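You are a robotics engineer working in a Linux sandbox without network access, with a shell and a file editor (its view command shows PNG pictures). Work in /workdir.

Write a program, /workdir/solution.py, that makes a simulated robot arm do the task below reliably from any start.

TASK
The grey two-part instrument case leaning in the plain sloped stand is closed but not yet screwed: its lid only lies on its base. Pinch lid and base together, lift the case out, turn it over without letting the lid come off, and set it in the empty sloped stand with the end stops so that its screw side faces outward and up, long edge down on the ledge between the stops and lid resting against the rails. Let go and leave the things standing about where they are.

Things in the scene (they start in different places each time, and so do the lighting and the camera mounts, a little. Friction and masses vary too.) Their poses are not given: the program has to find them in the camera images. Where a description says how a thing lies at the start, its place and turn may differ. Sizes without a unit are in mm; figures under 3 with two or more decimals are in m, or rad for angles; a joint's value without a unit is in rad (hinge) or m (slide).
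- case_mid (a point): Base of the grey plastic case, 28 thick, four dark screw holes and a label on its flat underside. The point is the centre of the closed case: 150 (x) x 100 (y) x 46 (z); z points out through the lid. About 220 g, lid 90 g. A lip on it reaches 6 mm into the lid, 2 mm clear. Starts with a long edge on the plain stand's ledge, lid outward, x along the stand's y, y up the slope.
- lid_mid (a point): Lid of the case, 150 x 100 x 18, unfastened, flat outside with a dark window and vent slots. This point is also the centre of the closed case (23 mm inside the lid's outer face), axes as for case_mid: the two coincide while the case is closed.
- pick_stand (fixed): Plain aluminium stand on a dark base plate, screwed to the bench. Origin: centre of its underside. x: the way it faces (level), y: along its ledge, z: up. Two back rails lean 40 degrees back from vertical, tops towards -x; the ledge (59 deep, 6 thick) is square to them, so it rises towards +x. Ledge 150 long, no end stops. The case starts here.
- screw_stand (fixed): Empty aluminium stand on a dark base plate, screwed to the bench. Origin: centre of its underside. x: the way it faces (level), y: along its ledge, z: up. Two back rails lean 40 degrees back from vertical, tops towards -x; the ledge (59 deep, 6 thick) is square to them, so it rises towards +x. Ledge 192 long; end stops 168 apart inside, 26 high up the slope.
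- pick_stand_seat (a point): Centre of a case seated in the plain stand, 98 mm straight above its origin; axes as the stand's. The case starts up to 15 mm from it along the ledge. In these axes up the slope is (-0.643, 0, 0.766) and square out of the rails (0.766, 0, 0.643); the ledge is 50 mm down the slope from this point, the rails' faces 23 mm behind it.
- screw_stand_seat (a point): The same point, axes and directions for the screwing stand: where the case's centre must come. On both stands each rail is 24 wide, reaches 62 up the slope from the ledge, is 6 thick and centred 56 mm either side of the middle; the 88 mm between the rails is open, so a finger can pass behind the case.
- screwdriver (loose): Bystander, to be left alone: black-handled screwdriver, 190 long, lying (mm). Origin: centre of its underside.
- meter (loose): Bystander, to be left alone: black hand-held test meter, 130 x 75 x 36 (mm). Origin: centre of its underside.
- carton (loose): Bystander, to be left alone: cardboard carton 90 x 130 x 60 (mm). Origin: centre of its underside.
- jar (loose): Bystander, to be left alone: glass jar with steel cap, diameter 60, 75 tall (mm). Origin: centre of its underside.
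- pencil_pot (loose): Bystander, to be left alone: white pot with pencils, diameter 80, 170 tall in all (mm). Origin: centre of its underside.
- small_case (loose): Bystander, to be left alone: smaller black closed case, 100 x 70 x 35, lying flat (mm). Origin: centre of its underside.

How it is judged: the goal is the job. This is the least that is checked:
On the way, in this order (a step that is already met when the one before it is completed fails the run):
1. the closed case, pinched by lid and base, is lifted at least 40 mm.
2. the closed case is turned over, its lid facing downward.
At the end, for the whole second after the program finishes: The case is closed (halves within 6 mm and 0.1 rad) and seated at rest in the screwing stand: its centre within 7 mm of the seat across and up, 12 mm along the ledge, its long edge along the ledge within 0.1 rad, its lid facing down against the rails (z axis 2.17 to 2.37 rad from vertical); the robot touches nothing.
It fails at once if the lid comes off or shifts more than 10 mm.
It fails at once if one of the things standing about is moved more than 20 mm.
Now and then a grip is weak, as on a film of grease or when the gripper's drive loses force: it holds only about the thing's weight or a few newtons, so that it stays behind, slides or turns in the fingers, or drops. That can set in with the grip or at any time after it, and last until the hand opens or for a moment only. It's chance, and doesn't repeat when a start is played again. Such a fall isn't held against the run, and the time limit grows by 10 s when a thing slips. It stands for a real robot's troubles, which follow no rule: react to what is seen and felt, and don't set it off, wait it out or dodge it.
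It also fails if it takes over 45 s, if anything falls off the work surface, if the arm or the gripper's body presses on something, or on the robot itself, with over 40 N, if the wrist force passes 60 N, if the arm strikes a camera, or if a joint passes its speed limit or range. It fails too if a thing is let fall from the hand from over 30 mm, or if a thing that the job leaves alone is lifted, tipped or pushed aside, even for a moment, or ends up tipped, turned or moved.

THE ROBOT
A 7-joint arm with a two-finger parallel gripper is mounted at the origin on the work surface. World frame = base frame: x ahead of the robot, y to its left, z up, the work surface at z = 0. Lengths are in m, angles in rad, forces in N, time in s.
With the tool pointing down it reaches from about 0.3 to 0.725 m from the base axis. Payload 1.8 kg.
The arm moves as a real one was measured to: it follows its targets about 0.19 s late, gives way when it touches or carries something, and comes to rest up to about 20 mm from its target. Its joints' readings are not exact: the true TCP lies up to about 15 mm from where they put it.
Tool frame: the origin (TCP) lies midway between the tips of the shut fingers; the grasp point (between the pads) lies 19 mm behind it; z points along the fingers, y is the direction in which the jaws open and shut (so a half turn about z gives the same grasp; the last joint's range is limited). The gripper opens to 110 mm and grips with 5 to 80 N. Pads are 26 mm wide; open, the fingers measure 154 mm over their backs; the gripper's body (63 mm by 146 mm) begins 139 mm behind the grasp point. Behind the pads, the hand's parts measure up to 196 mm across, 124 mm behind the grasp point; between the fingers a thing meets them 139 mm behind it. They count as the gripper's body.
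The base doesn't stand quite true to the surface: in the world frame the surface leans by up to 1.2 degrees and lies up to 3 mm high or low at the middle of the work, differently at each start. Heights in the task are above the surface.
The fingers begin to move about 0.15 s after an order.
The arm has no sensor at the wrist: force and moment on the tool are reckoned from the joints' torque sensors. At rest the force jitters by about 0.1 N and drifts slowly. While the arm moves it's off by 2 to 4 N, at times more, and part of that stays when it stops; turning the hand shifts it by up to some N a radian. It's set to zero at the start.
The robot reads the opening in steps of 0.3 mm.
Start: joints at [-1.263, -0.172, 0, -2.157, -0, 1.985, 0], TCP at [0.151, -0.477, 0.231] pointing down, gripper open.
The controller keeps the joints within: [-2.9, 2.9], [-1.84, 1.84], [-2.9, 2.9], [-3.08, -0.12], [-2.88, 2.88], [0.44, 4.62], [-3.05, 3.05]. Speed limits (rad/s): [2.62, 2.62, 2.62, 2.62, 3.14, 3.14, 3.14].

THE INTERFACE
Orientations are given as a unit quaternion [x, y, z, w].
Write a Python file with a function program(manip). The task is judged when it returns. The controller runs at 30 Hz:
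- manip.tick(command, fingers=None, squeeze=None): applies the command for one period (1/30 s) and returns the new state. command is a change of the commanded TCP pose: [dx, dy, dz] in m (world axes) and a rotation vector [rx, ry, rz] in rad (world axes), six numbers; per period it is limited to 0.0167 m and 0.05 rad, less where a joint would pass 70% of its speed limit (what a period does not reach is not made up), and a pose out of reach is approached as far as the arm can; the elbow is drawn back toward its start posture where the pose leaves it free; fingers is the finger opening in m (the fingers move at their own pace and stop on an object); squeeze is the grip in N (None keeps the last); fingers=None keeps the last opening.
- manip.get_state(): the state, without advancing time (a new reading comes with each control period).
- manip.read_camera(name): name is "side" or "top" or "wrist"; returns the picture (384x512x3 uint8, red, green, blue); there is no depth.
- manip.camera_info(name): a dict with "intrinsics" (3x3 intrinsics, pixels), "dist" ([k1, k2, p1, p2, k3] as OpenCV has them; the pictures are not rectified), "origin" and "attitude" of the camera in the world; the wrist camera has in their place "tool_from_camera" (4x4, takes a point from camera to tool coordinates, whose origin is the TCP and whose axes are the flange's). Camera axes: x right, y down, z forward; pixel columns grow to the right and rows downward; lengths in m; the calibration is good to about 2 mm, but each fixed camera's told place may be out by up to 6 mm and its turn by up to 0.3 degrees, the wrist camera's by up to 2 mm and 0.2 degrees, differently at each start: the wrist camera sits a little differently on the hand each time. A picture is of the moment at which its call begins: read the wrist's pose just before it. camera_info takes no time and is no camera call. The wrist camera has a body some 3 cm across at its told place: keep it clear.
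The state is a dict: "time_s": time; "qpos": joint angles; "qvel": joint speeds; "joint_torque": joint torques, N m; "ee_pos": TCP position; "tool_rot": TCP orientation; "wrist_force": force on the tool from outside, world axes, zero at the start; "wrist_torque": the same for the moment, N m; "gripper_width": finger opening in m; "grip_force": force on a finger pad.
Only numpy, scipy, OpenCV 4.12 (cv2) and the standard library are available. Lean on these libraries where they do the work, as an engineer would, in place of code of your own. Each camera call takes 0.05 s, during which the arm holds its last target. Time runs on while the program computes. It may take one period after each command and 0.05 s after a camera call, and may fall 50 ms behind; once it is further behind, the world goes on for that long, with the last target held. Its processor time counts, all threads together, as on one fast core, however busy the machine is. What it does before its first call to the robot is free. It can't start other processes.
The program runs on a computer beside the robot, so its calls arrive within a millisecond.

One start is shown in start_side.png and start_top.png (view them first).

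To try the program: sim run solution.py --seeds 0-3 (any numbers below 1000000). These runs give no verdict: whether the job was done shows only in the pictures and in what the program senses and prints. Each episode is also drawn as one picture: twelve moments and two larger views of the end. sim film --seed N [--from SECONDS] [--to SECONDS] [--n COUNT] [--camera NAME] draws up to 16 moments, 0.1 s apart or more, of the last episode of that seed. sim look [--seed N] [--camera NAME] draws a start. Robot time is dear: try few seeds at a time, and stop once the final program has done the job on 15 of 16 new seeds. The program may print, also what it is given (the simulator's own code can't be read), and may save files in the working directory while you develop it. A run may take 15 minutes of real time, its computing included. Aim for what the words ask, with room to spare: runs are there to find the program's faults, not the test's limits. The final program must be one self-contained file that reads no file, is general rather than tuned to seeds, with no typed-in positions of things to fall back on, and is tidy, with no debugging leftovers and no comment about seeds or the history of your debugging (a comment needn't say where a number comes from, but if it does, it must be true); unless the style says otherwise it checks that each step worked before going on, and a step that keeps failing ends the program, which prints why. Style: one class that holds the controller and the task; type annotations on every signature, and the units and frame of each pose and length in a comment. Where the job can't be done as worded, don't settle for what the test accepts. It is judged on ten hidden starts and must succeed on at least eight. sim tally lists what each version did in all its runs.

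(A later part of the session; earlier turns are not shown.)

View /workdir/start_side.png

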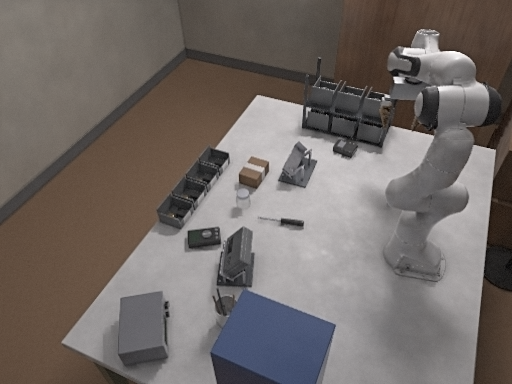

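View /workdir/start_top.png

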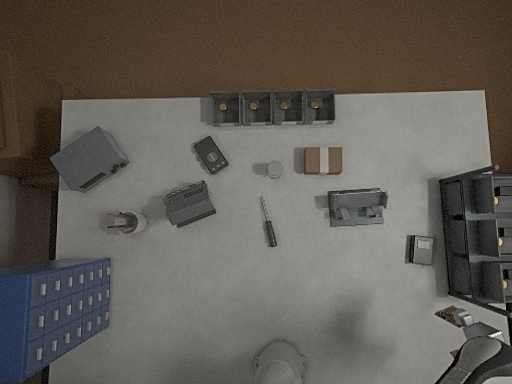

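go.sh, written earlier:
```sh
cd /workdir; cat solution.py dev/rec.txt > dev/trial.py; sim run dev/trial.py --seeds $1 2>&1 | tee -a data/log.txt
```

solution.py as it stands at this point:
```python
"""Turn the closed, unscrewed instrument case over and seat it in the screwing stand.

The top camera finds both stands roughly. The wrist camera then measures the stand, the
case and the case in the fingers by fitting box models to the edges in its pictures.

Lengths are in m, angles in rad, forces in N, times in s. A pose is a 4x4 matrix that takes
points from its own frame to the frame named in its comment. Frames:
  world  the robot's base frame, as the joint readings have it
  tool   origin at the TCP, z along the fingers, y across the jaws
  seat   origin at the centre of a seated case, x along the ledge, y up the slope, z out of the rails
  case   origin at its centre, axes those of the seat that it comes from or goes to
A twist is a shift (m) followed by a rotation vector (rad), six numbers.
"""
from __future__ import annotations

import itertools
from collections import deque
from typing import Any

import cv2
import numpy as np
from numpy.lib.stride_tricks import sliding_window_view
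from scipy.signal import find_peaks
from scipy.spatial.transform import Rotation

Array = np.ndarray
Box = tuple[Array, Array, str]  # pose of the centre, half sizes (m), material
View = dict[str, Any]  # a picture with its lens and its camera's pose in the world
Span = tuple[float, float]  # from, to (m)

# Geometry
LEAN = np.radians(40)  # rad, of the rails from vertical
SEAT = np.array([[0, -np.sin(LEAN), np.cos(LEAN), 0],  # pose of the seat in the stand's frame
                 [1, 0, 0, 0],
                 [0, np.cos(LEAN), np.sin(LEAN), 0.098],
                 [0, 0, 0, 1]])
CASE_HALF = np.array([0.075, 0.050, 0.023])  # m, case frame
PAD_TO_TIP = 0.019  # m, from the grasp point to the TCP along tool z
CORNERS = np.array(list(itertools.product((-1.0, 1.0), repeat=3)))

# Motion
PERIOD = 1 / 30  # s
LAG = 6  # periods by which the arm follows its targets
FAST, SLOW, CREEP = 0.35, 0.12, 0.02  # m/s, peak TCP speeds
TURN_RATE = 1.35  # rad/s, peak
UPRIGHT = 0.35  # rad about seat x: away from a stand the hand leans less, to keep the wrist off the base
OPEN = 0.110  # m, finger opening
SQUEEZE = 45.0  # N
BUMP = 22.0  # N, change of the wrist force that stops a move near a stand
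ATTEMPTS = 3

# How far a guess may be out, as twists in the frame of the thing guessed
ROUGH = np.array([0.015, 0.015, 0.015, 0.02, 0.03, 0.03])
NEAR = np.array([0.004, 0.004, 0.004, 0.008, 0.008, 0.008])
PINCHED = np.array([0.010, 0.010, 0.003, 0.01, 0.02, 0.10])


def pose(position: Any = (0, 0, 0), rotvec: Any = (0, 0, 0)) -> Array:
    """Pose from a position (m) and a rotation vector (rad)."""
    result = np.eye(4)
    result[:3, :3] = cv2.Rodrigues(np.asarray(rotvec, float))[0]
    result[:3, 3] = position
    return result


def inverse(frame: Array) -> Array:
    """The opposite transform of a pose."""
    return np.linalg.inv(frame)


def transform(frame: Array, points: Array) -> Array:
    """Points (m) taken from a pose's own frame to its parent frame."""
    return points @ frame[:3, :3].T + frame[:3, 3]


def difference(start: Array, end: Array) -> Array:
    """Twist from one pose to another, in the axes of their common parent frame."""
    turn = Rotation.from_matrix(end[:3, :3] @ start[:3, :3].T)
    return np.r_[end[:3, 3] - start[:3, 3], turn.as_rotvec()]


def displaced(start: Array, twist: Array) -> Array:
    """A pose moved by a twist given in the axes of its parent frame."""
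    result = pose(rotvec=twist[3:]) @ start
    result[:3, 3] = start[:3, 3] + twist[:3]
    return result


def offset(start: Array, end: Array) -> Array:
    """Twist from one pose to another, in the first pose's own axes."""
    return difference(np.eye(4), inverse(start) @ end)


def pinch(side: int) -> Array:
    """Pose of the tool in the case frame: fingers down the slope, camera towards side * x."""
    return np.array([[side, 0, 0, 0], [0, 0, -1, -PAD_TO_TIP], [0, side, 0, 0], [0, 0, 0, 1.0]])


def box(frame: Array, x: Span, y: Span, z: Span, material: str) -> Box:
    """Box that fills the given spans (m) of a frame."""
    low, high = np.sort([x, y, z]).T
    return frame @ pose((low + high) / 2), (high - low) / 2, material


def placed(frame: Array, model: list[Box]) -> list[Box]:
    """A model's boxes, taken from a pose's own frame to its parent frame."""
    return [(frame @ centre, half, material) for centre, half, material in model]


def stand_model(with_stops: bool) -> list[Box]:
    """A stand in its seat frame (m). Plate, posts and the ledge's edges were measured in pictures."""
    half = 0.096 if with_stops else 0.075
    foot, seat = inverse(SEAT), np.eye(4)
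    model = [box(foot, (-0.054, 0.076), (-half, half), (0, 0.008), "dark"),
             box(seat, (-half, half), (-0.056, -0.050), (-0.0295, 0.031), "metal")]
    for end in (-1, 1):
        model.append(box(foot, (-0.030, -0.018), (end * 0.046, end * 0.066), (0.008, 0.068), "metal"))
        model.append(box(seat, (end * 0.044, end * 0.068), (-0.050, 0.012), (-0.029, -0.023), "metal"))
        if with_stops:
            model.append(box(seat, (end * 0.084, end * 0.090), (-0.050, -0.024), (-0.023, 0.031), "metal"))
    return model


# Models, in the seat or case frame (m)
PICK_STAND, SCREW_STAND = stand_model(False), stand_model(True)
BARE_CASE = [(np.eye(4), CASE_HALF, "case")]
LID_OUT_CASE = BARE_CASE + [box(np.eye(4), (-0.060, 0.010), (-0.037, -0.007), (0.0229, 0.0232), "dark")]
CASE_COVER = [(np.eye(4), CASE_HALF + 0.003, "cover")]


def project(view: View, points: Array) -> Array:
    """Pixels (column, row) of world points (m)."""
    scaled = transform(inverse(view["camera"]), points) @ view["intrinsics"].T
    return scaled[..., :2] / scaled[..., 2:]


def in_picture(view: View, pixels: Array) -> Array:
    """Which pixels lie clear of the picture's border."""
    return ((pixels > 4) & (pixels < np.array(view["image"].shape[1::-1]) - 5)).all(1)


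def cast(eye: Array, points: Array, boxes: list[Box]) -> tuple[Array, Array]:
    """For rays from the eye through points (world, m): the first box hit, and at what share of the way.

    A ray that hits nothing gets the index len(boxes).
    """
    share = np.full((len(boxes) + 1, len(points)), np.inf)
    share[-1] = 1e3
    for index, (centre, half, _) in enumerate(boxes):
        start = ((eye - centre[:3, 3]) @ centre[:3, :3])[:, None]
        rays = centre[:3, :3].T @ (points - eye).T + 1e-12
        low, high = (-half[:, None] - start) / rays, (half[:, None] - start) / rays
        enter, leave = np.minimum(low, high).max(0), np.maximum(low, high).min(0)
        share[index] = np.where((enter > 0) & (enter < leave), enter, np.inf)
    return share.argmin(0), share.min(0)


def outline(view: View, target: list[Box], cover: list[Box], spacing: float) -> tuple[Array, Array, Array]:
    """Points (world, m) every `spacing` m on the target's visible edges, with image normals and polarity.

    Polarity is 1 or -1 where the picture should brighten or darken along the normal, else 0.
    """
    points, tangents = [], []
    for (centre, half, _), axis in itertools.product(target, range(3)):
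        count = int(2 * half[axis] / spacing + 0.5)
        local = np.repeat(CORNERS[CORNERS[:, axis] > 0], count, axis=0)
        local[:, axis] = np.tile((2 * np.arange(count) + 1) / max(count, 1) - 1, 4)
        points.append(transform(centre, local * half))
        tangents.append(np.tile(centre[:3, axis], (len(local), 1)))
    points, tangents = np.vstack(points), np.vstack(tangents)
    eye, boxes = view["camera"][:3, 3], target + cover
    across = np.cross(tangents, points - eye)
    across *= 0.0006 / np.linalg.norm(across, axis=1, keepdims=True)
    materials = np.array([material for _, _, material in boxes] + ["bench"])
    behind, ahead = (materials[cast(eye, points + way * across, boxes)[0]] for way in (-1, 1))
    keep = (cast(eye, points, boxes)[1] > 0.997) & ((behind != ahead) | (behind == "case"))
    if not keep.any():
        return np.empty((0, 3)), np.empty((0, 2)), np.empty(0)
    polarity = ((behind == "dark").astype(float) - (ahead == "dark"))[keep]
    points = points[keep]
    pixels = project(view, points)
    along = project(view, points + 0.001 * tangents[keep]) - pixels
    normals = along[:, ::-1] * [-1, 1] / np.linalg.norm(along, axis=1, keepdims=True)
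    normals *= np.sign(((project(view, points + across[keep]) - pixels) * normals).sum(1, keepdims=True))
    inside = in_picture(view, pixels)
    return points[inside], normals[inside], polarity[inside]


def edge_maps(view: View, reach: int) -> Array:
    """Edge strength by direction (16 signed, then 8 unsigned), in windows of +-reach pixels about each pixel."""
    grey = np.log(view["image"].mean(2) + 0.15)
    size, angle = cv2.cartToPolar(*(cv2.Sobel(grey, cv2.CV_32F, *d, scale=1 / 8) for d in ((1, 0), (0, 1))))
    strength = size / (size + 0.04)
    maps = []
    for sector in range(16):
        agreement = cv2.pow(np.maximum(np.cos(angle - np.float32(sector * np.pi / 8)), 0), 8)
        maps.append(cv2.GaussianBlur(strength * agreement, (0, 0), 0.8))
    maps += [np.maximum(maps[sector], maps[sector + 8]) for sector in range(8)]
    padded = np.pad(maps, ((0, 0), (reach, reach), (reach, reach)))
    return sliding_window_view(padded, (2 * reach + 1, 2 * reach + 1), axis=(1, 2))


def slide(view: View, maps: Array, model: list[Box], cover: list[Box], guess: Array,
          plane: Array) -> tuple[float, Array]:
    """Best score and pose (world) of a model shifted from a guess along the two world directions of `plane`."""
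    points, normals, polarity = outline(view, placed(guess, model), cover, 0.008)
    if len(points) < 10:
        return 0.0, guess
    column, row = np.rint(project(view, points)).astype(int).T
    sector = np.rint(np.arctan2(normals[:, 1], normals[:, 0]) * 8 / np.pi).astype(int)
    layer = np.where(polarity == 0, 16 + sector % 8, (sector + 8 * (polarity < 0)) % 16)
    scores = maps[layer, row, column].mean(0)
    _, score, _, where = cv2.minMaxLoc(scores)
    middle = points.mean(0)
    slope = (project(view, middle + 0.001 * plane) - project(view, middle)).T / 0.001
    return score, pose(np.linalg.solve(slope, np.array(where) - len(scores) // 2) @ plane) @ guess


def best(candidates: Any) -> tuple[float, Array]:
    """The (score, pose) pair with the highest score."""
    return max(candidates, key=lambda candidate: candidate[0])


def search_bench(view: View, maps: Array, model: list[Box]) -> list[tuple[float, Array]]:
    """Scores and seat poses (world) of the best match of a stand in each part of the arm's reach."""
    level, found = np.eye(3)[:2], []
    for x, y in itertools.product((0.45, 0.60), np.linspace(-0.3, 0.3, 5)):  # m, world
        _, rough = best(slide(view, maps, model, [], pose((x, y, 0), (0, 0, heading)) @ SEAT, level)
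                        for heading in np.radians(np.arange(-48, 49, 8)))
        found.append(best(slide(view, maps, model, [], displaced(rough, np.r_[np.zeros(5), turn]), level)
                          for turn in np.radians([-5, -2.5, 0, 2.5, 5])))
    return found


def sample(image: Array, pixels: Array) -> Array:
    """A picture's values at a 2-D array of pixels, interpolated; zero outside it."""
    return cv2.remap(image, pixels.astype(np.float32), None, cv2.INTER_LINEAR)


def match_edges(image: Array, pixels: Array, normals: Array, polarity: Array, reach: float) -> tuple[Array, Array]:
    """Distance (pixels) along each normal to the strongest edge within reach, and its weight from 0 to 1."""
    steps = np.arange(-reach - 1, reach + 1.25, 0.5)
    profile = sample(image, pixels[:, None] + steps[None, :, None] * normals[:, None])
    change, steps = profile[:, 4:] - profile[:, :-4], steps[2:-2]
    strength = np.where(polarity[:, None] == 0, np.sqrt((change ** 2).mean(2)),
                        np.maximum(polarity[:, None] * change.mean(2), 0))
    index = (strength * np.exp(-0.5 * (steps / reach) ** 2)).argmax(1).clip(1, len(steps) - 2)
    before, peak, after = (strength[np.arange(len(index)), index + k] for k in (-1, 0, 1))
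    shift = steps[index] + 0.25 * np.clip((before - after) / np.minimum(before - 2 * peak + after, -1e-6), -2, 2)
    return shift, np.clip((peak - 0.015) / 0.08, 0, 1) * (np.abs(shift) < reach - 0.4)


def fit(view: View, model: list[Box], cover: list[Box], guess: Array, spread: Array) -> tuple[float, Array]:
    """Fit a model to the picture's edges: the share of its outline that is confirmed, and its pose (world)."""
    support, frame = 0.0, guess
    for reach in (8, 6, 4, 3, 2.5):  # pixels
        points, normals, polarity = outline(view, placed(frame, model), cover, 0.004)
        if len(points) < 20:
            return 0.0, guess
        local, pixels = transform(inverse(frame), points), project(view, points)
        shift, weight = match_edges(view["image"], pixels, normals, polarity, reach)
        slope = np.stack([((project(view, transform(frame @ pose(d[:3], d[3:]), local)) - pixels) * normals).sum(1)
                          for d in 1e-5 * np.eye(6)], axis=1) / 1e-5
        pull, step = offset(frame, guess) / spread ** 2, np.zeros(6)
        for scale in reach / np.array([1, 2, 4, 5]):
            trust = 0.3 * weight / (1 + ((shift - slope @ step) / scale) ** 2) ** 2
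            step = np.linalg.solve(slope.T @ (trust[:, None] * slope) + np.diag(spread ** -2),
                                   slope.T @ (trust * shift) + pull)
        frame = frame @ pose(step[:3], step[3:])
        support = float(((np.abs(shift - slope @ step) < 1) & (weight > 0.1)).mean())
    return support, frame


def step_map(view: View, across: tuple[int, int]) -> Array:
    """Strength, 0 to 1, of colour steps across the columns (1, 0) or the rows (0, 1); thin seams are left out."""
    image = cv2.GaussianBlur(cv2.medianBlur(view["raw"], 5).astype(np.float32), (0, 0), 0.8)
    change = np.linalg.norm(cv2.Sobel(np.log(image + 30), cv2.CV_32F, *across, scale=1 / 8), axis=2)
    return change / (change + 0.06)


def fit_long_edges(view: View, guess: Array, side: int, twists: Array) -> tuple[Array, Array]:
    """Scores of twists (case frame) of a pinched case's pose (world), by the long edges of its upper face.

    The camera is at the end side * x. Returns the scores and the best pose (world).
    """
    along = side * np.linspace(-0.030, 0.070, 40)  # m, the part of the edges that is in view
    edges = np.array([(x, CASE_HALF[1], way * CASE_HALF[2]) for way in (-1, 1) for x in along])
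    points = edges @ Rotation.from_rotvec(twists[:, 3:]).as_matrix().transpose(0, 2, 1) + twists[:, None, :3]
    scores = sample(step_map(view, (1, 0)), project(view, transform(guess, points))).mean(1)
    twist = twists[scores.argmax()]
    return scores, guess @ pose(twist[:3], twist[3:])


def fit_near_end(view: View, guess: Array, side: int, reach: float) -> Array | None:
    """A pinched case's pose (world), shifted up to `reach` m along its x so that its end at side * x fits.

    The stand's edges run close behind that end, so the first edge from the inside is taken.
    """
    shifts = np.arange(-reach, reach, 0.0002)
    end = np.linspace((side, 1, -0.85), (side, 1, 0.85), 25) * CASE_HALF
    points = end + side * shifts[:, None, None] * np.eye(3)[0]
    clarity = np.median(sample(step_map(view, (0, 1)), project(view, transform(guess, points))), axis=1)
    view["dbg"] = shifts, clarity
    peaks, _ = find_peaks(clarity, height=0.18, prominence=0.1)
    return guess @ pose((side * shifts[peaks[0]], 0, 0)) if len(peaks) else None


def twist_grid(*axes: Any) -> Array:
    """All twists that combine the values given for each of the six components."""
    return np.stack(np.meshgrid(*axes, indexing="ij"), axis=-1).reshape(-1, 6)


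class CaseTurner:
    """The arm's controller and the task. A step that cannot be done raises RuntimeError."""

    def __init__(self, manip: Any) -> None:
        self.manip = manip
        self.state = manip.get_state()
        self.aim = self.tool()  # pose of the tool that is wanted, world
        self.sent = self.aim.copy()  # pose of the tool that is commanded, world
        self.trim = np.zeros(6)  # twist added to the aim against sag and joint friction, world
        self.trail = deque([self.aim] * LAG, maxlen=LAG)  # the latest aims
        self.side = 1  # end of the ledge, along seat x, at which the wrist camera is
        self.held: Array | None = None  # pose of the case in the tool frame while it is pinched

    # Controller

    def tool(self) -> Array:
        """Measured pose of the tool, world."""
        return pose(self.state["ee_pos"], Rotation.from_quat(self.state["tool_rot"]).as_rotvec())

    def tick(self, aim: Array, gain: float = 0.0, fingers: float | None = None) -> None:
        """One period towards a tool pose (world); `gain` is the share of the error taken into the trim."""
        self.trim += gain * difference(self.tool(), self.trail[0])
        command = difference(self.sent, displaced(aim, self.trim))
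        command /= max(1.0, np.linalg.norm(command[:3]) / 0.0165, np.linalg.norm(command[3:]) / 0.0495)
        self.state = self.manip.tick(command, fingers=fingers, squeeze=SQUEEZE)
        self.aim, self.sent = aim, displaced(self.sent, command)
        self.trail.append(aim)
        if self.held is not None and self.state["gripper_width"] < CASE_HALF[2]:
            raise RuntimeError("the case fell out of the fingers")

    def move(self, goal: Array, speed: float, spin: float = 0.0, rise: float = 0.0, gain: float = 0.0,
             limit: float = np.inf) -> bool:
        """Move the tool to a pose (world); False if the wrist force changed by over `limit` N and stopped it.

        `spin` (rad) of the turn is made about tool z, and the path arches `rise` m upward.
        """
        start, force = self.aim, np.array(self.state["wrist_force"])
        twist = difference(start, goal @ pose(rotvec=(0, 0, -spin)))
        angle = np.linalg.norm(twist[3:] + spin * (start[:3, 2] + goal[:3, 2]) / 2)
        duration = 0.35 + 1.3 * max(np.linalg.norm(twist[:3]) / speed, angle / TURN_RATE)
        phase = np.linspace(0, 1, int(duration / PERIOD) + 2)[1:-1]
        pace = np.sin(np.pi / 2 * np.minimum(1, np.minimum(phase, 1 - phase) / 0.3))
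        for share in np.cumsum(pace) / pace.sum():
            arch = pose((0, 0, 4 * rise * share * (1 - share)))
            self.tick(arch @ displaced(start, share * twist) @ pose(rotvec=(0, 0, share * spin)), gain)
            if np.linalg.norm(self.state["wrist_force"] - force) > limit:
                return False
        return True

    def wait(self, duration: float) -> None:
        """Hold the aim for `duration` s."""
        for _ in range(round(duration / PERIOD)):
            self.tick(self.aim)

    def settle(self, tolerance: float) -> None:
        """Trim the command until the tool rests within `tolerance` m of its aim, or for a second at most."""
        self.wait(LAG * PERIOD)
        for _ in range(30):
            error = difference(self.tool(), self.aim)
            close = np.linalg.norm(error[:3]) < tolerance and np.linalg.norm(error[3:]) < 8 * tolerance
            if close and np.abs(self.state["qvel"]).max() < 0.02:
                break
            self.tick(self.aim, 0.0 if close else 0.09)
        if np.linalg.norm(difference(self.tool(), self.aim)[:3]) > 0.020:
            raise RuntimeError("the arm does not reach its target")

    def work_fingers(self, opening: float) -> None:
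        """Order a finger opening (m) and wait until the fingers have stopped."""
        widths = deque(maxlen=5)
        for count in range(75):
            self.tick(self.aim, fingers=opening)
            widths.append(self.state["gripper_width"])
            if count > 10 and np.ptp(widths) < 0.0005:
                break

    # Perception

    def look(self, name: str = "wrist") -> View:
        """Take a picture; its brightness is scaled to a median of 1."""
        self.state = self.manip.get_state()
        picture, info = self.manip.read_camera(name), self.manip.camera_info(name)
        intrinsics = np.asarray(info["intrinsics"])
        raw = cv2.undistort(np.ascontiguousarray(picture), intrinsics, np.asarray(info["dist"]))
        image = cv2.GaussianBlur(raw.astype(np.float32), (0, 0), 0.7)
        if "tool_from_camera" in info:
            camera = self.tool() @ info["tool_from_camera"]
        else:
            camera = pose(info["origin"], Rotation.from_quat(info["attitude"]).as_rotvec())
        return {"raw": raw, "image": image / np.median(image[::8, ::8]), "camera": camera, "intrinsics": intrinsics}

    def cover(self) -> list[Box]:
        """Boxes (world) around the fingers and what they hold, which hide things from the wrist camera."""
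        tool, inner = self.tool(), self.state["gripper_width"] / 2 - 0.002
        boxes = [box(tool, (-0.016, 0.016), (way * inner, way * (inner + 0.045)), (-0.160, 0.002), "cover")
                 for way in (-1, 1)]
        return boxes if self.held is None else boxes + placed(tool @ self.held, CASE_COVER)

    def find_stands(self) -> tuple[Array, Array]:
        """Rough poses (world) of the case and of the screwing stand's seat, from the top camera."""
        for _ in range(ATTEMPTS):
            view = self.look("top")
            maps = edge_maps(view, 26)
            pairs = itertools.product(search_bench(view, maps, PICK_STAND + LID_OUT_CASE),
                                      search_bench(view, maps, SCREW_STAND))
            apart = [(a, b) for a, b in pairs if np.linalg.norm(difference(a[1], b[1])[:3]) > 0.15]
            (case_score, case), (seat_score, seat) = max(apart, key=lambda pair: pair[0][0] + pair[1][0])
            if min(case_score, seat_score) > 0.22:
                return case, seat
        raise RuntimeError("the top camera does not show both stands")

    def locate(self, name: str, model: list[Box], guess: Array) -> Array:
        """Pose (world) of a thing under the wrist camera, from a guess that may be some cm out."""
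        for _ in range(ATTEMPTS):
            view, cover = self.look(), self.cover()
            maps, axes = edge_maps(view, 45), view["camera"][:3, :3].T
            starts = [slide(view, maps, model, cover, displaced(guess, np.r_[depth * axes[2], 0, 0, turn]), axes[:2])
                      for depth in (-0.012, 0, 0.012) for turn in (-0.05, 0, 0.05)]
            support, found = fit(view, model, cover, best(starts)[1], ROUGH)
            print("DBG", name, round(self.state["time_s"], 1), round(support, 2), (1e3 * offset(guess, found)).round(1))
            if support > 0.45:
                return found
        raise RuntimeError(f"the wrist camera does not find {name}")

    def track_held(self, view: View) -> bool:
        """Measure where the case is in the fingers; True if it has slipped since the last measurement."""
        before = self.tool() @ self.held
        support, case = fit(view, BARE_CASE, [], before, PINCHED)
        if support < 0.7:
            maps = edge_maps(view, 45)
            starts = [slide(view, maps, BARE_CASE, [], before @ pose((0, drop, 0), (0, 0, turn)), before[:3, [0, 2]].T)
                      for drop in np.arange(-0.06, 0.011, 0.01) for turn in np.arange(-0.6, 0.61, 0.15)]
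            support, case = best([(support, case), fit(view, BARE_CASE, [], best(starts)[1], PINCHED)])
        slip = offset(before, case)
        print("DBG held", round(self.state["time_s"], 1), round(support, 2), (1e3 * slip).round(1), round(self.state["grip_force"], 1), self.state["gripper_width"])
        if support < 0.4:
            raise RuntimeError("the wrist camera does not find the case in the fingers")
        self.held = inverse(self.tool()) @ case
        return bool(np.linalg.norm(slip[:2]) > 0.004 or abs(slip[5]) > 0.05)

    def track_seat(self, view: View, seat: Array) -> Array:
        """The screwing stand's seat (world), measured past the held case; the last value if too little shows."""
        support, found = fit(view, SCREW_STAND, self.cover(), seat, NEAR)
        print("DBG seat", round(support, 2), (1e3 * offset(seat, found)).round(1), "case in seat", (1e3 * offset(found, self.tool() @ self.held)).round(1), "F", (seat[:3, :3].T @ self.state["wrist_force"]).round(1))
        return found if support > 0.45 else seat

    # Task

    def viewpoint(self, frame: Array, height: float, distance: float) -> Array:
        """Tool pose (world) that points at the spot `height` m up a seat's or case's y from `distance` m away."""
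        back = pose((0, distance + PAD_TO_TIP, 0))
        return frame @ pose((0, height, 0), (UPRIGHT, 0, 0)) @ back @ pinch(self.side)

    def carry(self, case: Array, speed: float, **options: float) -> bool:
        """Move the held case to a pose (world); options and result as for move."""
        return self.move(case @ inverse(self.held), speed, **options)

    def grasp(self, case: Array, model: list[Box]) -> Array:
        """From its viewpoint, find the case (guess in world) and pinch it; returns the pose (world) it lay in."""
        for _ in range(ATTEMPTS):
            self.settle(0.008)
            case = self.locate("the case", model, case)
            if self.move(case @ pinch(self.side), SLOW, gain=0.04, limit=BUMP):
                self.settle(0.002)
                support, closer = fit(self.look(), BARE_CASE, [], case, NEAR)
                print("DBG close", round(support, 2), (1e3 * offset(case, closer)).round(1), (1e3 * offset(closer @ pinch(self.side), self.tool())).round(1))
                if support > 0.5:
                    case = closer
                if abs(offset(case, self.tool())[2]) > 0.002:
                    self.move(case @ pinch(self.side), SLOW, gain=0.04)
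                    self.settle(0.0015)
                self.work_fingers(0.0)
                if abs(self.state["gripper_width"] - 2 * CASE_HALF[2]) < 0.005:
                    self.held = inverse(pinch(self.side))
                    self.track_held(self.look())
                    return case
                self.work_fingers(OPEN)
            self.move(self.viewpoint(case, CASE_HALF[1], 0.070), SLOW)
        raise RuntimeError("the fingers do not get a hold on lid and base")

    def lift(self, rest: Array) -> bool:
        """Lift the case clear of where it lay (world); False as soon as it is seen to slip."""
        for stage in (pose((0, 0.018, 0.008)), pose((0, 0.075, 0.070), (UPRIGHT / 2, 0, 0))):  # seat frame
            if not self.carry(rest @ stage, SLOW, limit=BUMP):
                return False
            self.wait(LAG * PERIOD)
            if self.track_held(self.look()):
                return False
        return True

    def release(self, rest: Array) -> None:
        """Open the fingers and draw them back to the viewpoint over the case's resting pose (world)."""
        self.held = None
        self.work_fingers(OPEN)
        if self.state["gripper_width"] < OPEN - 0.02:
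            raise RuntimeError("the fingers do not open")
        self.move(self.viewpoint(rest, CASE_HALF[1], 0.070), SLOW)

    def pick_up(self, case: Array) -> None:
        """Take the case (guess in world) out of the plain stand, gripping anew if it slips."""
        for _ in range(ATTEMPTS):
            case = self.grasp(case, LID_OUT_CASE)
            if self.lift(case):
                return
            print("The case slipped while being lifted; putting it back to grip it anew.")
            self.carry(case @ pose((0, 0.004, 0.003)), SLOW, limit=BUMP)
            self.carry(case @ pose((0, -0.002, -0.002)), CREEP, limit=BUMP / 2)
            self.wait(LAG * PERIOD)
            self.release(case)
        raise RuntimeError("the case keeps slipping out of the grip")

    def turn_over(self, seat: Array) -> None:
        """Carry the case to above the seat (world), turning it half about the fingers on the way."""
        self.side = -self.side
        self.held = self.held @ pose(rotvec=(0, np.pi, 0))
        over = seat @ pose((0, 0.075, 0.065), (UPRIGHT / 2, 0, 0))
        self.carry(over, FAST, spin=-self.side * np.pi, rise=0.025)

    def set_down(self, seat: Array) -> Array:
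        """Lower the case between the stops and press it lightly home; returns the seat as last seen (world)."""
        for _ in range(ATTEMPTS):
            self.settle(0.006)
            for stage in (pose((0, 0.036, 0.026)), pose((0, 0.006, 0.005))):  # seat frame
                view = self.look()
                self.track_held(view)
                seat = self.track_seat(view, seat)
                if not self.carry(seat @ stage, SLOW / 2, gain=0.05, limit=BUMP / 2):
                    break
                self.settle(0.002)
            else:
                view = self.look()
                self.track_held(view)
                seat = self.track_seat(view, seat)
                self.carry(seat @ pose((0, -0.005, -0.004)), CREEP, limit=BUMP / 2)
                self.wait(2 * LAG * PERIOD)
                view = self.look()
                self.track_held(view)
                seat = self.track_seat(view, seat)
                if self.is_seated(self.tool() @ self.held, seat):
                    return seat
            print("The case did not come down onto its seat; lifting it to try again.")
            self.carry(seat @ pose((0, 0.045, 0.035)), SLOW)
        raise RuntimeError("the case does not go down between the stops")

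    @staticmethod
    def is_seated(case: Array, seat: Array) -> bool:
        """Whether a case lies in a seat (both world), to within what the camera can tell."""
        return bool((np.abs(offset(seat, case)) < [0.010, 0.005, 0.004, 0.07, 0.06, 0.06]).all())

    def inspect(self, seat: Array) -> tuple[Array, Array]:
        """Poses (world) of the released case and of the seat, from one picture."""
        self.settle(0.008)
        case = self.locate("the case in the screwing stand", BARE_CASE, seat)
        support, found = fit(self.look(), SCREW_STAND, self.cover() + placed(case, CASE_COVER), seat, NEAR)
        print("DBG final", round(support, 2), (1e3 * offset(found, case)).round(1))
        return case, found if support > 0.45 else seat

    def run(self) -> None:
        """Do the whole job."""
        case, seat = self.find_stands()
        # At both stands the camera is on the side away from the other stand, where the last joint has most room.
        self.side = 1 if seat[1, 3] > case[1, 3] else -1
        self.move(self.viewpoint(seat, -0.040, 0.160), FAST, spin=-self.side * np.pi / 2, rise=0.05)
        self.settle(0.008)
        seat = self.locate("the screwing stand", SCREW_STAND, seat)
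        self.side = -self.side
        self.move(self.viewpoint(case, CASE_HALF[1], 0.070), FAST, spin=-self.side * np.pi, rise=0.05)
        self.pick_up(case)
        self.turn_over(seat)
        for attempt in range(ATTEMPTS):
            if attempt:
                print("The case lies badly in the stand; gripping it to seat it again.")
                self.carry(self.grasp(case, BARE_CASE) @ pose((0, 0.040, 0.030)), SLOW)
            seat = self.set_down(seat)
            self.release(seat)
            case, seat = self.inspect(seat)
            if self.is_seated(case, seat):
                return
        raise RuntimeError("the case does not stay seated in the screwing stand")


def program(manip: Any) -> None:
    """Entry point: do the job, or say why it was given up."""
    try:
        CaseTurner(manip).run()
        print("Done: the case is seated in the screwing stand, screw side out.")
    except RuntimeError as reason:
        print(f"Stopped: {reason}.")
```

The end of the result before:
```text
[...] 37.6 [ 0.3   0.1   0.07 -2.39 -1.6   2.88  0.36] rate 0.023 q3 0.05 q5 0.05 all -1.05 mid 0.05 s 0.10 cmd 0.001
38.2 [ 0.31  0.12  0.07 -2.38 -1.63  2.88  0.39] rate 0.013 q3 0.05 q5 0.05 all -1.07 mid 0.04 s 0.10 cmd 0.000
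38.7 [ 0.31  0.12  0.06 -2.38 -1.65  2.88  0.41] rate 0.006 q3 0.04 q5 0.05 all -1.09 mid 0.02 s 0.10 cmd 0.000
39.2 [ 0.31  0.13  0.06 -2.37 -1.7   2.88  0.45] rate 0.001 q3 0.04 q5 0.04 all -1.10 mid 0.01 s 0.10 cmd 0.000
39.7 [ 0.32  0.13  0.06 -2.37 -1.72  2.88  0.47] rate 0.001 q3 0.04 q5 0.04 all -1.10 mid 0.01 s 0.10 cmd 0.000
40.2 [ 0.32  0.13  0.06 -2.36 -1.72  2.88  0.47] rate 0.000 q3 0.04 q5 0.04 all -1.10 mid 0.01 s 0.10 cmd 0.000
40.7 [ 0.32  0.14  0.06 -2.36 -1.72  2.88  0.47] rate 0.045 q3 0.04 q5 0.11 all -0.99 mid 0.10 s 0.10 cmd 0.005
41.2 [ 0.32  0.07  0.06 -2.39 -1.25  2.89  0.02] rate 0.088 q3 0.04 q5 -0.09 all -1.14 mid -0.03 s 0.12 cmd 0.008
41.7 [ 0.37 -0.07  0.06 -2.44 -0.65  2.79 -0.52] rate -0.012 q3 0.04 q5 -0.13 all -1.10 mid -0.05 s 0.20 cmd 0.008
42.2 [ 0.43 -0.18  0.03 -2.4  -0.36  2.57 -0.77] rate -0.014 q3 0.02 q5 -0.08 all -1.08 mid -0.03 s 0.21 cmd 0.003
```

```bash
cd /workdir; python3 - <<'E'
s=open('solution.py').read()
s=s.replace('''def fit(view: View, model: list[Box], cover: list[Box], guess: Array, spread: Array) -> tuple[float, Array]:
    """Fit a model to the picture's edges: the share of its outline that is confirmed, and its pose (world)."""
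    support, frame = 0.0, guess
    for reach in (8, 6, 4, 3, 2.5):  # pixels
''','''def fit(view: View, model: list[Box], cover: list[Box], guess: Array, spread: Array,
        furthest: float = 8) -> tuple[float, Array]:
    """Fit a model to edges up to `furthest` pixels off: the share of its outline confirmed, and its pose (world)."""
    support, frame = 0.0, guess
    for reach in np.minimum((8, 6, 4, 3, 2.5), furthest):  # pixels
''')
a=s.index('def fit_near_end');b=s.index('def twist_grid')
s=s[:a]+'''def fit_near_end(view: View, guess: Array, side: int, reach: float) -> Array:
    """A pinched case's pose (world), shifted up to `reach` m along its x so that its end at side * x fits.

    The stand's edges run close behind that end, so the first edge from the inside is taken.
    A faint edge counts only where the end is expected.
    """
    shifts = np.arange(-reach, reach, 0.0002)  # m
    end = np.linspace((side, 1, -0.85), (side, 1, 0.85), 25) * CASE_HALF
    points = end + side * shifts[:, None, None] * np.eye(3)[0]
    clarity = np.median(sample(step_map(view, (0, 1)), project(view, transform(guess, points))), axis=1)
    peaks, _ = find_peaks(clarity, height=np.where(np.abs(shifts) < 0.0015, 0.16, 0.32))
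    return guess @ pose((side * shifts[peaks[0]], 0, 0)) if len(peaks) else guess


'''+s[b:]
s=s.replace('''    """Pose of the tool in the case frame: fingers down the slope, camera towards side * x."""
    return np.array([[side, 0, 0, 0], [0''','''    """Pose of the tool in the case frame: fingers down the slope, camera towards side * x."""
    return np.array([[side, 0, 0, -side * OFF_CENTRE], [0''')
s=s.replace('''CORNERS =''','''OFF_CENTRE = 0.005  # m, of the grasp along case x: it brings the camera over the upper face, not over its end
CORNERS =''',1)
a=s.index('    def locate(');b=s.index('    def track_seat')
s=s[:a]+'''    def locate(self, name: str, models: list[list[Box]], seat: Array) -> tuple[View, Array, int]:
        """Find a stand under the wrist camera from a seat pose (world) that may be some cm out.

        Returns the picture, the seat's pose (world) and which of the alternative models fits.
        """
        for _ in range(ATTEMPTS):
            view, cover = self.look(), self.cover()
            maps, axes = edge_maps(view, 45), view["camera"][:3, :3].T
            guesses = [displaced(seat, np.r_[depth * axes[2], 0, 0, turn])
                       for depth in (-0.012, 0, 0.012) for turn in (-0.05, 0, 0.05)]
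            starts = [best(slide(view, maps, model, cover, guess, axes[:2]) for guess in guesses) for model in models]
            index = int(np.argmax([score for score, _ in starts]))
            support, found = fit(view, models[index], cover, starts[index][1], ROUGH)
            print("DBG", name, round(self.state["time_s"], 1), round(support, 2), (1e3 * offset(seat, found)).round(1), [round(a, 2) for a, _ in starts])
            if support > 0.45:
                return view, found, index
        raise RuntimeError(f"the wrist camera does not find {name}")

    def locate_case(self, stand: list[Box], shape: list[Box], seat: Array) -> tuple[Array, Array]:
        """Poses (world) of a stand's seat and of the case lying in it, from a rough pose of the seat (world)."""
        places = [pose((x, 0, 0)) for x in np.linspace(-0.015, 0.015, 7)]  # seat frame
        view, seat, index = self.locate("the case in its stand", [stand + placed(p, shape) for p in places], seat)
        _, case = fit(view, shape, self.cover() + placed(seat, stand), seat @ places[index], NEAR, 5)
        seat = self.track_seat(view, stand, seat, case)
        print("DBG lie", (1e3 * offset(seat, case)).round(1))
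        return seat, case

    def track_seat(self, view: View, stand: list[Box], seat: Array, case: Array) -> Array:
        """A stand's seat (world), measured anew past the case (world); the last value if too little of it shows."""
        support, found = fit(view, stand, self.cover() + placed(case, CASE_COVER), seat, NEAR)
        print("DBG seat", round(self.state["time_s"], 1), round(support, 2), (1e3 * offset(seat, found)).round(1), "case in seat", (1e3 * offset(found, case)).round(1), "F", (seat[:3, :3].T @ self.state["wrist_force"]).round(1))
        return found if support > 0.45 else seat

    def measure_held(self, view: View, case: Array) -> None:
        """Note where the case sits in the fingers, just after they closed on it where it lay (world)."""
        nominal = self.tool() @ inverse(pinch(self.side))
        x, y, _, _, _, turn = offset(nominal, case)
        twists = twist_grid(x, y + np.linspace(-0.002, 0.002, 5), np.linspace(-0.004, 0.004, 41),
                            0, np.linspace(-0.012, 0.012, 9), turn)
        scores, held = fit_long_edges(view, nominal, self.side, twists)
        held = fit_near_end(view, held, self.side, 0.005)
        print("DBG ref", round(self.state["time_s"], 1), scores.max().round(2), (1e3 * offset(nominal, case)).round(1), (1e3 * offset(nominal, held)).round(1))
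        self.held = inverse(self.tool()) @ held

    def track_held(self, view: View) -> bool:
        """Check where the case is in the fingers; True if it has slipped since the last check."""
        before = self.tool() @ self.held
        twists = twist_grid(0, np.arange(-60, 11) * 0.001, 0, 0, 0, np.arange(-30, 31) * 0.02)
        scores, case = fit_long_edges(view, before, self.side, twists)
        better = scores.max() - scores[np.abs(twists).sum(1).argmin()]
        sideways = offset(before, fit_near_end(view, before, self.side, 0.040))[0]
        print("DBG held", round(self.state["time_s"], 1), scores.max().round(2), better.round(2), round(1e3 * sideways, 1), round(self.state["grip_force"], 1), self.state["gripper_width"])
        if scores.max() < 0.3:
            raise RuntimeError("the wrist camera does not find the case in the fingers")
        if better < 0.1 and abs(sideways) < 0.0025:
            return False
        _, case = fit(view, BARE_CASE, [], fit_near_end(view, case, self.side, 0.040), PINCHED, 3)
        print("DBG SLIP", (1e3 * offset(before, case)).round(1))
        self.held = inverse(self.tool()) @ case
        return True

    # Task

    def viewpoint(self, seat: Array, height: float = CASE_HALF[1], distance: float = 0.070) -> Array:
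        """Tool pose (world) that points at the spot `height` m up from a seat (world), from `distance` m away."""
        back = pose((0, distance + PAD_TO_TIP, 0))
        return seat @ pose((0, height, 0), (UPRIGHT, 0, 0)) @ back @ pinch(self.side)

    def carry(self, case: Array, speed: float, **options: float) -> bool:
        """Move the held case to a pose (world); options and result as for move."""
        return self.move(case @ inverse(self.held), speed, **options)

    def grasp(self, stand: list[Box], seat: Array, case: Array) -> Array | None:
        """Pinch the case that lies in a stand (poses in world): the pose it lies in, or None after a miss."""
        lie = offset(seat, case)
        lie = pose((lie[0], 0, 0)) if is_seated(case, seat, 0.020) else pose(lie[:3], lie[3:])  # seat frame
        if not self.move(seat @ lie @ pinch(self.side), SLOW, gain=0.04, limit=BUMP):
            return None
        for _ in range(ATTEMPTS):
            self.settle(0.003)
            seat = self.track_seat(self.look(), stand, seat, seat @ lie)
            miss = offset(seat @ lie @ pinch(self.side), self.tool())
            print("DBG miss", (1e3 * miss).round(1))
            if (np.abs(miss[:3]) < [0.004, 0.0025, 0.006]).all():
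                break
            self.move(seat @ lie @ pinch(self.side), SLOW, gain=0.04)
        self.work_fingers(0.0)
        if abs(self.state["gripper_width"] - 2 * CASE_HALF[2]) > 0.005:
            return None
        view = self.look()
        case = self.track_seat(view, stand, seat, seat @ lie) @ lie
        self.measure_held(view, case)
        return case

    def lift(self, rest: Array) -> bool:
        """Lift the case clear of where it lay (world); False as soon as it is seen to slip."""
        for stage in (pose((0, 0.018, 0.008)), pose((0, 0.075, 0.070), (UPRIGHT / 2, 0, 0))):  # seat frame
            if not self.carry(rest @ stage, SLOW, limit=BUMP):
                return False
            self.wait(LAG * PERIOD)
            if self.track_held(self.look()):
                return False
        return True

    def release(self, seat: Array) -> None:
        """Open the fingers and draw them back to the viewpoint over a seat (world)."""
        self.held = None
        self.work_fingers(OPEN)
        if self.state["gripper_width"] < OPEN - 0.02:
            raise RuntimeError("the fingers do not open")
        self.move(self.viewpoint(seat), SLOW)

    def pick_up(self, seat: Array) -> None:
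        """Take the case out of the plain stand (rough seat pose in world), gripping anew after a miss or a slip."""
        for _ in range(ATTEMPTS):
            self.settle(0.010)
            seat, case = self.locate_case(PICK_STAND, LID_OUT_CASE, seat)
            rest = self.grasp(PICK_STAND, seat, case)
            if rest is None:
                print("The fingers did not get a hold on lid and base; trying again.")
            elif self.lift(rest):
                return
            else:
                print("The case slipped while being lifted; putting it back to grip it anew.")
                self.carry(rest @ pose((0, 0.004, 0.003)), SLOW, limit=BUMP)
                self.carry(rest @ pose((0, -0.002, -0.002)), CREEP, limit=BUMP / 2)
                self.wait(LAG * PERIOD)
            self.release(seat)
        raise RuntimeError("the case cannot be lifted with a firm grip")

    def turn_over(self, seat: Array) -> None:
        """Carry the case to above the seat (world), turning it half about the fingers on the way."""
        self.side = -self.side
        self.held = self.held @ pose(rotvec=(0, np.pi, 0))
        over = seat @ pose((0, 0.075, 0.065), (UPRIGHT / 2, 0, 0))
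        self.carry(over, FAST, spin=-self.side * np.pi, rise=0.025)

    def watch(self, seat: Array) -> Array:
        """Measure anew both the held case and the screwing stand's seat; returns the seat (world)."""
        view = self.look()
        if self.track_held(view):
            print("The case has slipped in the fingers; allowing for that.")
        return self.track_seat(view, SCREW_STAND, seat, self.tool() @ self.held)

    def set_down(self, seat: Array) -> Array:
        """Lower the case between the stops and press it lightly home; returns the seat as last seen (world)."""
        for _ in range(ATTEMPTS):
            self.settle(0.010)
            for stage in (pose((0, 0.036, 0.026)), pose((0, 0.006, 0.005))):  # seat frame
                seat = self.watch(seat)
                if not self.carry(seat @ stage, SLOW / 2, gain=0.05, limit=BUMP / 2):
                    break
                self.settle(0.003)
            else:
                seat = self.watch(seat)
                self.carry(seat @ pose((0, -0.005, -0.004)), CREEP, limit=BUMP / 2)
                self.wait(2 * LAG * PERIOD)
                seat = self.watch(seat)
                if is_seated(self.tool() @ self.held, seat):
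                    return seat
            print("The case did not come down onto its seat; lifting it to try again.")
            self.carry(seat @ pose((0, 0.045, 0.035)), SLOW)
        raise RuntimeError("the case does not go down between the stops")

    def run(self) -> None:
        """Do the whole job."""
        start, seat = self.find_stands()
        # At both stands the camera is on the side away from the other stand, where the last joint has most room.
        self.side = 1 if seat[1, 3] > start[1, 3] else -1
        self.move(self.viewpoint(seat, -0.040, 0.160), FAST, spin=-self.side * np.pi / 2, rise=0.05)
        self.settle(0.010)
        _, seat, _ = self.locate("the screwing stand", [SCREW_STAND], seat)
        self.side = -self.side
        self.move(self.viewpoint(start), FAST, spin=-self.side * np.pi, rise=0.05)
        self.pick_up(start)
        self.turn_over(seat)
        for _ in range(ATTEMPTS):
            seat = self.set_down(seat)
            self.release(seat)
            self.settle(0.010)
            seat, case = self.locate_case(SCREW_STAND, BARE_CASE, seat)
            if is_seated(case, seat):
                return
            print("The case lies badly in the stand; gripping it to seat it again.")
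            rest = self.grasp(SCREW_STAND, seat, case)
            if rest is None:
                self.release(seat)
                break
            self.carry(rest @ pose((0, 0.040, 0.030)), SLOW)
        raise RuntimeError("the case does not lie seated in the screwing stand")


'''+s[s.index('def program'):]
s=s.replace('''def box(frame''','''def is_seated(case: Array, seat: Array, along: float = 0.010) -> bool:
    """Whether a case lies in a seat (both world), at most `along` m off along the ledge."""
    return bool((np.abs(offset(seat, case)) < [along, 0.005, 0.005, 0.07, 0.07, 0.07]).all())


def box(frame''',1)
s=s.replace('''        boxes = [box(tool, (-0.016, 0.016), (way * inner, way * (inner + 0.045)), (-0.160, 0.002), "cover")
                 for way in (-1, 1)]
        return boxes if self.held is None else boxes + placed(tool @ self.held, CASE_COVER)''','''        return [box(tool, (-0.016, 0.016), (way * inner, way * (inner + 0.045)), (-0.160, 0.002), "cover")
                for way in (-1, 1)]''').replace('around the fingers and what they hold, which','around the fingers, which').replace('Rough poses (world) of the case and of the screwing stand\'s seat','Rough poses (world) of the seats of the plain and of the screwing stand')
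open('solution.py','w').write(s)
r=open('dev/rec.txt').read()
r=r.replace("    try: _program(M())","""    _tick = CaseTurner.tick
    def tick(self, aim, *a, **k):
        L.setdefault('aim', []).append(aim); L.setdefault('trim', []).append(self.trim.copy()); _tick(self, aim, *a, **k)
    CaseTurner.tick = tick
    try: _program(M())""").replace("    finally:\n","    finally:\n        CaseTurner.tick = _tick\n")
open('dev/rec.txt','w').write(r)
E
bash dev/go.sh 20,27,40
```

```text
seed 20: stopped at 28.85 s: the arm or the gripper's body pressed on something with over 40 N (28.85 s, 1.24 s of it while the program computed)
  peaks (forces smoothed over 0.04 s; joint_speed as a share of its limit): {'wrist_N': 7.02, 'joint_speed': 0.59}
  printed:
    DBG the screwing stand 5.2 0.85 [ -4.3  -4.5   4.2 -13.3   7.1 -23.8] [0.54]
    DBG the case in its stand 9.3 0.8 [ -4.6   6.7   0.4 -17.4 -17.  -34.4] [0.27, 0.27, 0.28, 0.31, 0.34, 0.31, 0.29]
    DBG seat 9.3 0.85 [ 0.1  0.5  0.5  0.2  1.1 -0.2] case in seat [ 4.9  0.7 -0.3  5.2  1.  -0.7] F [0.6 0.7 0.6]
    DBG lie [ 4.9  0.7 -0.3  5.2  1.  -0.7]
    DBG seat 11.9 0.72 [ 4.9  2.1  2.1 -1.   3.8  3.7] case in seat [-0.  -2.1 -2.1  1.  -3.8 -3.7] F [1.1 0.4 0. ]
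    DBG miss [ 5.6  2.1  3.2  7.7  0.4 -0.1]
    DBG seat 13.5 0.87 [-0.2  0.9  0.5  0.3 -0.   0.8] case in seat [ 5.  -0.9 -0.5 -0.3  0.  -0.8] F [ 2.1  1.3 -1.4]
    DBG miss [ 2.7 -3.6  1.6  5.2  7.7  3. ]
    DBG seat 14.1 0.86 [-0.1  0.2  0.2  0.4 -0.8  0.8] case in seat [ 5.  -0.2 -0.2 -0.4  0.8 -0.8] F [ 1.8  0.8 -1.1]
    DBG miss [ 2.3  0.2  0.3 -1.9 10.2 -0.6]
    DBG seat 14.7 0.9 [ 0.1  0.2 -0.  -0.3  0.9  1.7] case in seat [ 4.8 -0.2  0.   0.3 -0.9 -1.7] F [ 1.1  1.  -0.9]
    DBG ref 14.7 0.61 [ 2.4  0.2  1.7 -5.2 -0.7 13.4] [ 5.  -1.8  0.   0.  -6.  13.4]
    DBG held 15.5 0.6 0.0 1.4 45.0 0.043848
    DBG held 17.0 0.56 0.0 1.4 45.0 0.043848
    DBG held 21.4 0.61 0.04 3.0 45.0 0.043848
    DBG SLIP [ 2.9 -1.2 -0.1 -0.2  7.  -6.7]
    The case has slipped in the fingers; allowing for that.
    DBG seat 21.4 0.91 [ 5.3  0.5  0.7 -0.3  1.3  1.5] case in seat [ -2.2  73.6  59.5 195.4  -3.3  -9. ] F [-6.5 -2.2 -3.6]
    DBG held 24.1 0.68 0.05 -0.0 45.0 0.043848
    DBG seat 24.1 0.39 [ 2.4  1.1 -2.7  0.9  4.8  2.8] case in seat [-0.9 33.5 26.8  2.3 -6.8  2.8] F [-7.1 -2.4 -3.5]
    The case did not come down onto its seat; lifting it to try again.
    DBG held 26.0 0.64 0.03 -0.0 45.0 0.043848
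    DBG seat 26.0 0.4 [ 2.   1.4 -4.6  1.1  5.8  3. ] case in seat [  1.2  44.5  38.1 -15.9 -14.3  14.5] F [-7.6 -1.8 -3. ]
    DBG held 27.2 0.68 0.04 -0.0 45.0 0.043848
    DBG seat 27.2 0.81 [ 5.8  4.7 -2.4  1.9  0.9  7.3] case in seat [ -6.7  32.8  29.5  -0.9  -4.2 -16.9] F [-6.3 -1.  -2.8]
    qmin [-1.26 -0.95 -0.03 -3.07 -1.11  1.93 -1.68] qmax [ 0.21  0.33  1.13 -2.08  1.44  3.78  0.79]
    data/run_1799221137195887225.pkl
seed 27: ran (38.93 s, 1.57 s of it while the program computed)
  peaks (forces smoothed over 0.04 s; joint_speed as a share of its limit): {'wrist_N': 3.99, 'joint_speed': 0.69}
  printed:
    DBG the screwing stand 5.0 0.72 [  0.2  -0.9   6.9 -28.9 -29.8  -6.8] [0.45]
    DBG the case in its stand 9.3 0.82 [ -3.9  -2.8  -1.6 -21.  -17.8 -19.6] [0.39, 0.4, 0.45, 0.38, 0.35, 0.31, 0.3]
    DBG seat 9.3 0.85 [-0.5 -0.9 -0.4 -0.5  2.5  1. ] case in seat [-4.2  3.6  1.2  2.8 -6.2  3.7] F [-1.8  1.3 -0.1]
    DBG lie [-4.2  3.6  1.2  2.8 -6.2  3.7]
    DBG seat 12.7 0.4 [ 0.   1.3 -2.2  0.6  0.5 -0.3] case in seat [-4.2 -1.3  2.2 -0.6 -0.5  0.3] F [-2.   1.6 -1.5]
    DBG miss [ 1.   2.1  5.5 -0.   0.7 -3.9]
    DBG seat 13.3 0.56 [ 0.3  0.9 -1.9  0.6  1.2 -0.2] case in seat [-4.4 -0.9  1.8 -0.6 -1.2  0.2] F [-1.4  1.7  0.1]
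    DBG ref 13.3 0.66 [-1.   3.2 -2.6 10.2  3.3 -9.1] [ -1.    3.2  -1.2   0.  -12.   -9.1]
    DBG held 14.0 0.66 0.01 7.2 45.0 0.044109
    DBG SLIP [ 7.6  2.1 -0.4  0.1  7.7 10.5]
    The case slipped while being lifted; putting it back to grip it anew.
    DBG the case in its stand 19.4 0.84 [ -0.8   1.3   0.9  -1.1 -12.1  23.5] [0.46, 0.47, 0.49, 0.46, 0.39, 0.36, 0.35]
    DBG seat 19.4 0.8 [ 0.2 -0.5 -0.2 -0.6  1.4 -0.1] case in seat [-5.7  2.2  0.6  4.  -0.6 -3.2] F [-1.2  0.9 -0. ]
    DBG lie [-5.7  2.2  0.6  4.  -0.6 -3.2]
    DBG seat 22.7 0.37 [-1.4  0.9 -0.4  0.2  1.3 -0.2] case in seat [-4.3 -0.9  0.4 -0.2 -1.3  0.2] F [-1.3  1.5 -0.7]
    DBG miss [-0.2 -1.5  2.7  6.8 -0.4 -0.3]
    DBG seat 23.3 0.46 [-1.6  0.3 -0.6  0.2  1.3 -0.4] case in seat [-4.1 -0.3  0.6 -0.2 -1.3  0.4] F [-1.3  3.1 -1.3]
    DBG ref 23.3 0.64 [-1.5  2.9 -2.2  7.7  0.9 -0.5] [-1.5  3.9 -1.2 -0.  -3.  -0.5]
    DBG held 24.0 0.66 0.03 8.4 45.0 0.044109
    DBG SLIP [ 9.5  1.5 -0.2  0.3  6.7 21.1]
    The case slipped while being lifted; putting it back to grip it anew.
    DBG the case in its stand 29.4 0.85 [  0.6   0.3   0.    1.3   2.2 -11. ] [0.53, 0.49, 0.46, 0.46, 0.4, 0.36, 0.34]
    DBG seat 29.4 0.83 [ 0.  -0.9 -0.4 -0.7  1.6  1.3] case in seat [-14.9   3.    0.9   4.3  -2.8  -2.4] F [-1.5  0.9 -0.5]
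    DBG lie [-14.9   3.    0.9   4.3  -2.8  -2.4]
    DBG seat 32.2 0.44 [ 4.1 -0.4 -0.4 -0.2  0.2  1.6] case in seat [-19.    0.4   0.4   0.2  -0.2  -1.6] F [-2.9  3.8 -0.4]
    DBG miss [ 0.9 -0.4  2.5  5.1  0.2  2.2]
    DBG seat 32.7 0.52 [-1.9 -0.  -0.1  0.1  1.4 -0.1] case in seat [-13.    0.    0.1  -0.1  -1.4   0.1] F [-3.1  3.6 -2.1]
    DBG ref 32.7 0.6 [-1.1  2.2 -3.3 11.   3.6 -0.1] [-1.1  4.2 -1.2 -0.  -6.  -0.1]
    DBG held 33.5 0.64 0.05 8.6 45.0 0.044109
    DBG SLIP [ 9.5  0.2 -0.   0.1  6.8 17.2]
    The case slipped while being lifted; putting it back to grip it anew.
    Stopped: the case cannot be lifted with a firm grip.
    qmin [-1.26 -1.09 -0.9  -2.76 -1.1   1.85 -0.84] qmax [ 0.32  0.37  0.5  -2.16  0.22  3.54  2.66]
    data/run_1799221142414845018.pkl
seed 40: ran (34.64 s, 1.49 s of it while the program computed)
  peaks (forces smoothed over 0.04 s; joint_speed as a share of its limit): {'wrist_N': 7.88, 'joint_speed': 0.7}
  printed:
    DBG the screwing stand 5.1 0.8 [  1.   -8.7  12.9  -9.4 -24.  -41.5] [0.55]
    DBG the case in its stand 10.4 0.77 [  9.3  -4.9  14.1 -17.3   8.    2.9] [0.37, 0.4, 0.37, 0.37, 0.34, 0.3, 0.28]
    DBG seat 10.4 0.87 [ 0.2  0.6  0.5 -0.4  2.3 -0.2] case in seat [-10.3   0.3  -0.5   6.1  -1.3  -1.3] F [-0.6  0.3 -0.2]
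    DBG lie [-10.3   0.3  -0.5   6.1  -1.3  -1.3]
    DBG seat 13.7 0.42 [ 2.1  0.5 -3.   1.   0.1  1.6] case in seat [-12.3  -0.4   3.   -1.   -0.1  -1.6] F [-0.6 -0.3 -0.5]
    DBG miss [ -0.1  -7.4   7.4  23.8  21.9 -18.1]
    DBG seat 15.3 0.37 [ 3.7 -4.1  4.3 -1.4 -2.3  1. ] case in seat [-13.9   4.1  -4.2   1.4   2.3  -1. ] F [-0.1 -0.9 -0.4]
    DBG miss [-0.5 -0.8 -0.4  5.9 -2.3 -0.8]
    DBG seat 15.9 0.54 [ 3.9  2.  -3.6  1.7  0.5  1.9] case in seat [-14.1  -2.    3.6  -1.7  -0.5  -1.9] F [-1.3  1.  -0.9]
    DBG ref 15.9 0.63 [ 3.6  2.1 -0.9  2.1 -0.7  1.3] [ 6.2  1.1  1.2 -0.   3.   1.3]
    DBG held 16.7 0.68 0.02 0.0 45.0 0.044109
    DBG held 18.2 0.66 0.01 0.0 45.0 0.044109
    DBG held 23.3 0.51 0.01 -0.0 45.0 0.044109
    DBG seat 23.3 0.95 [ 3.3  1.4 -1.  -0.4  1.5  2.9] case in seat [  4.   69.5  66.6 205.3 -12.5  34.5] F [-1.9 -2.2 -1.9]
    DBG held 25.8 0.57 0.04 -0.2 45.0 0.044109
    DBG seat 25.8 0.78 [ 3.8  2.3 -0.8 -0.9  4.   4.8] case in seat [ -6.4  33.5  27.5  -6.4  -7.8 -13.6] F [-2.5 -2.7 -3.2]
    DBG held 27.6 0.62 0.06 -0.6 45.0 0.044109
    DBG seat 27.6 0.92 [ 0.3  0.9 -0.5 -0.1  0.6  3.4] case in seat [-1.3  4.1  5.1 -2.1 -1.2 -6.4] F [-1.9 -2.  -3. ]
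    DBG held 29.2 0.65 0.08 -0.6 45.0 0.044109
    DBG seat 29.2 0.86 [ 0.2  0.4 -0.1 -0.2  0.9  1.2] case in seat [  0.7  -3.9   0.   -8.7 -12.3   2.6] F [-3.   6.8 -3.1]
    DBG the case in its stand 33.0 0.81 [ -8.1  -2.3   3.3  -1.6  -1.  -21.7] [0.36, 0.37, 0.41, 0.5, 0.46, 0.44, 0.44]
    DBG seat 33.0 0.92 [-0.3  0.1  0.3  0.8 -1.3  1.1] case in seat [ 0.5  0.2 -0.5  5.4  0.4  1.9] F [-0.4  0.6 -0.6]
    DBG lie [ 0.5  0.2 -0.5  5.4  0.4  1.9]
    Done: the case is seated in the screwing stand, screw side out.
    qmin [-1.26 -0.87 -2.08 -2.67 -1.3   1.93 -1.34] qmax [ 2.57  0.62  0.43 -2.16  0.51  3.48  3.03]
    data/run_1799221145639628054.pkl
seed 20 drawn, picture: /workdir/pics/film_8_20.png
seed 27 drawn, picture: /workdir/pics/film_8_27.png
seed 40 drawn, picture: /workdir/pics/film_8_40.png
3 run
```

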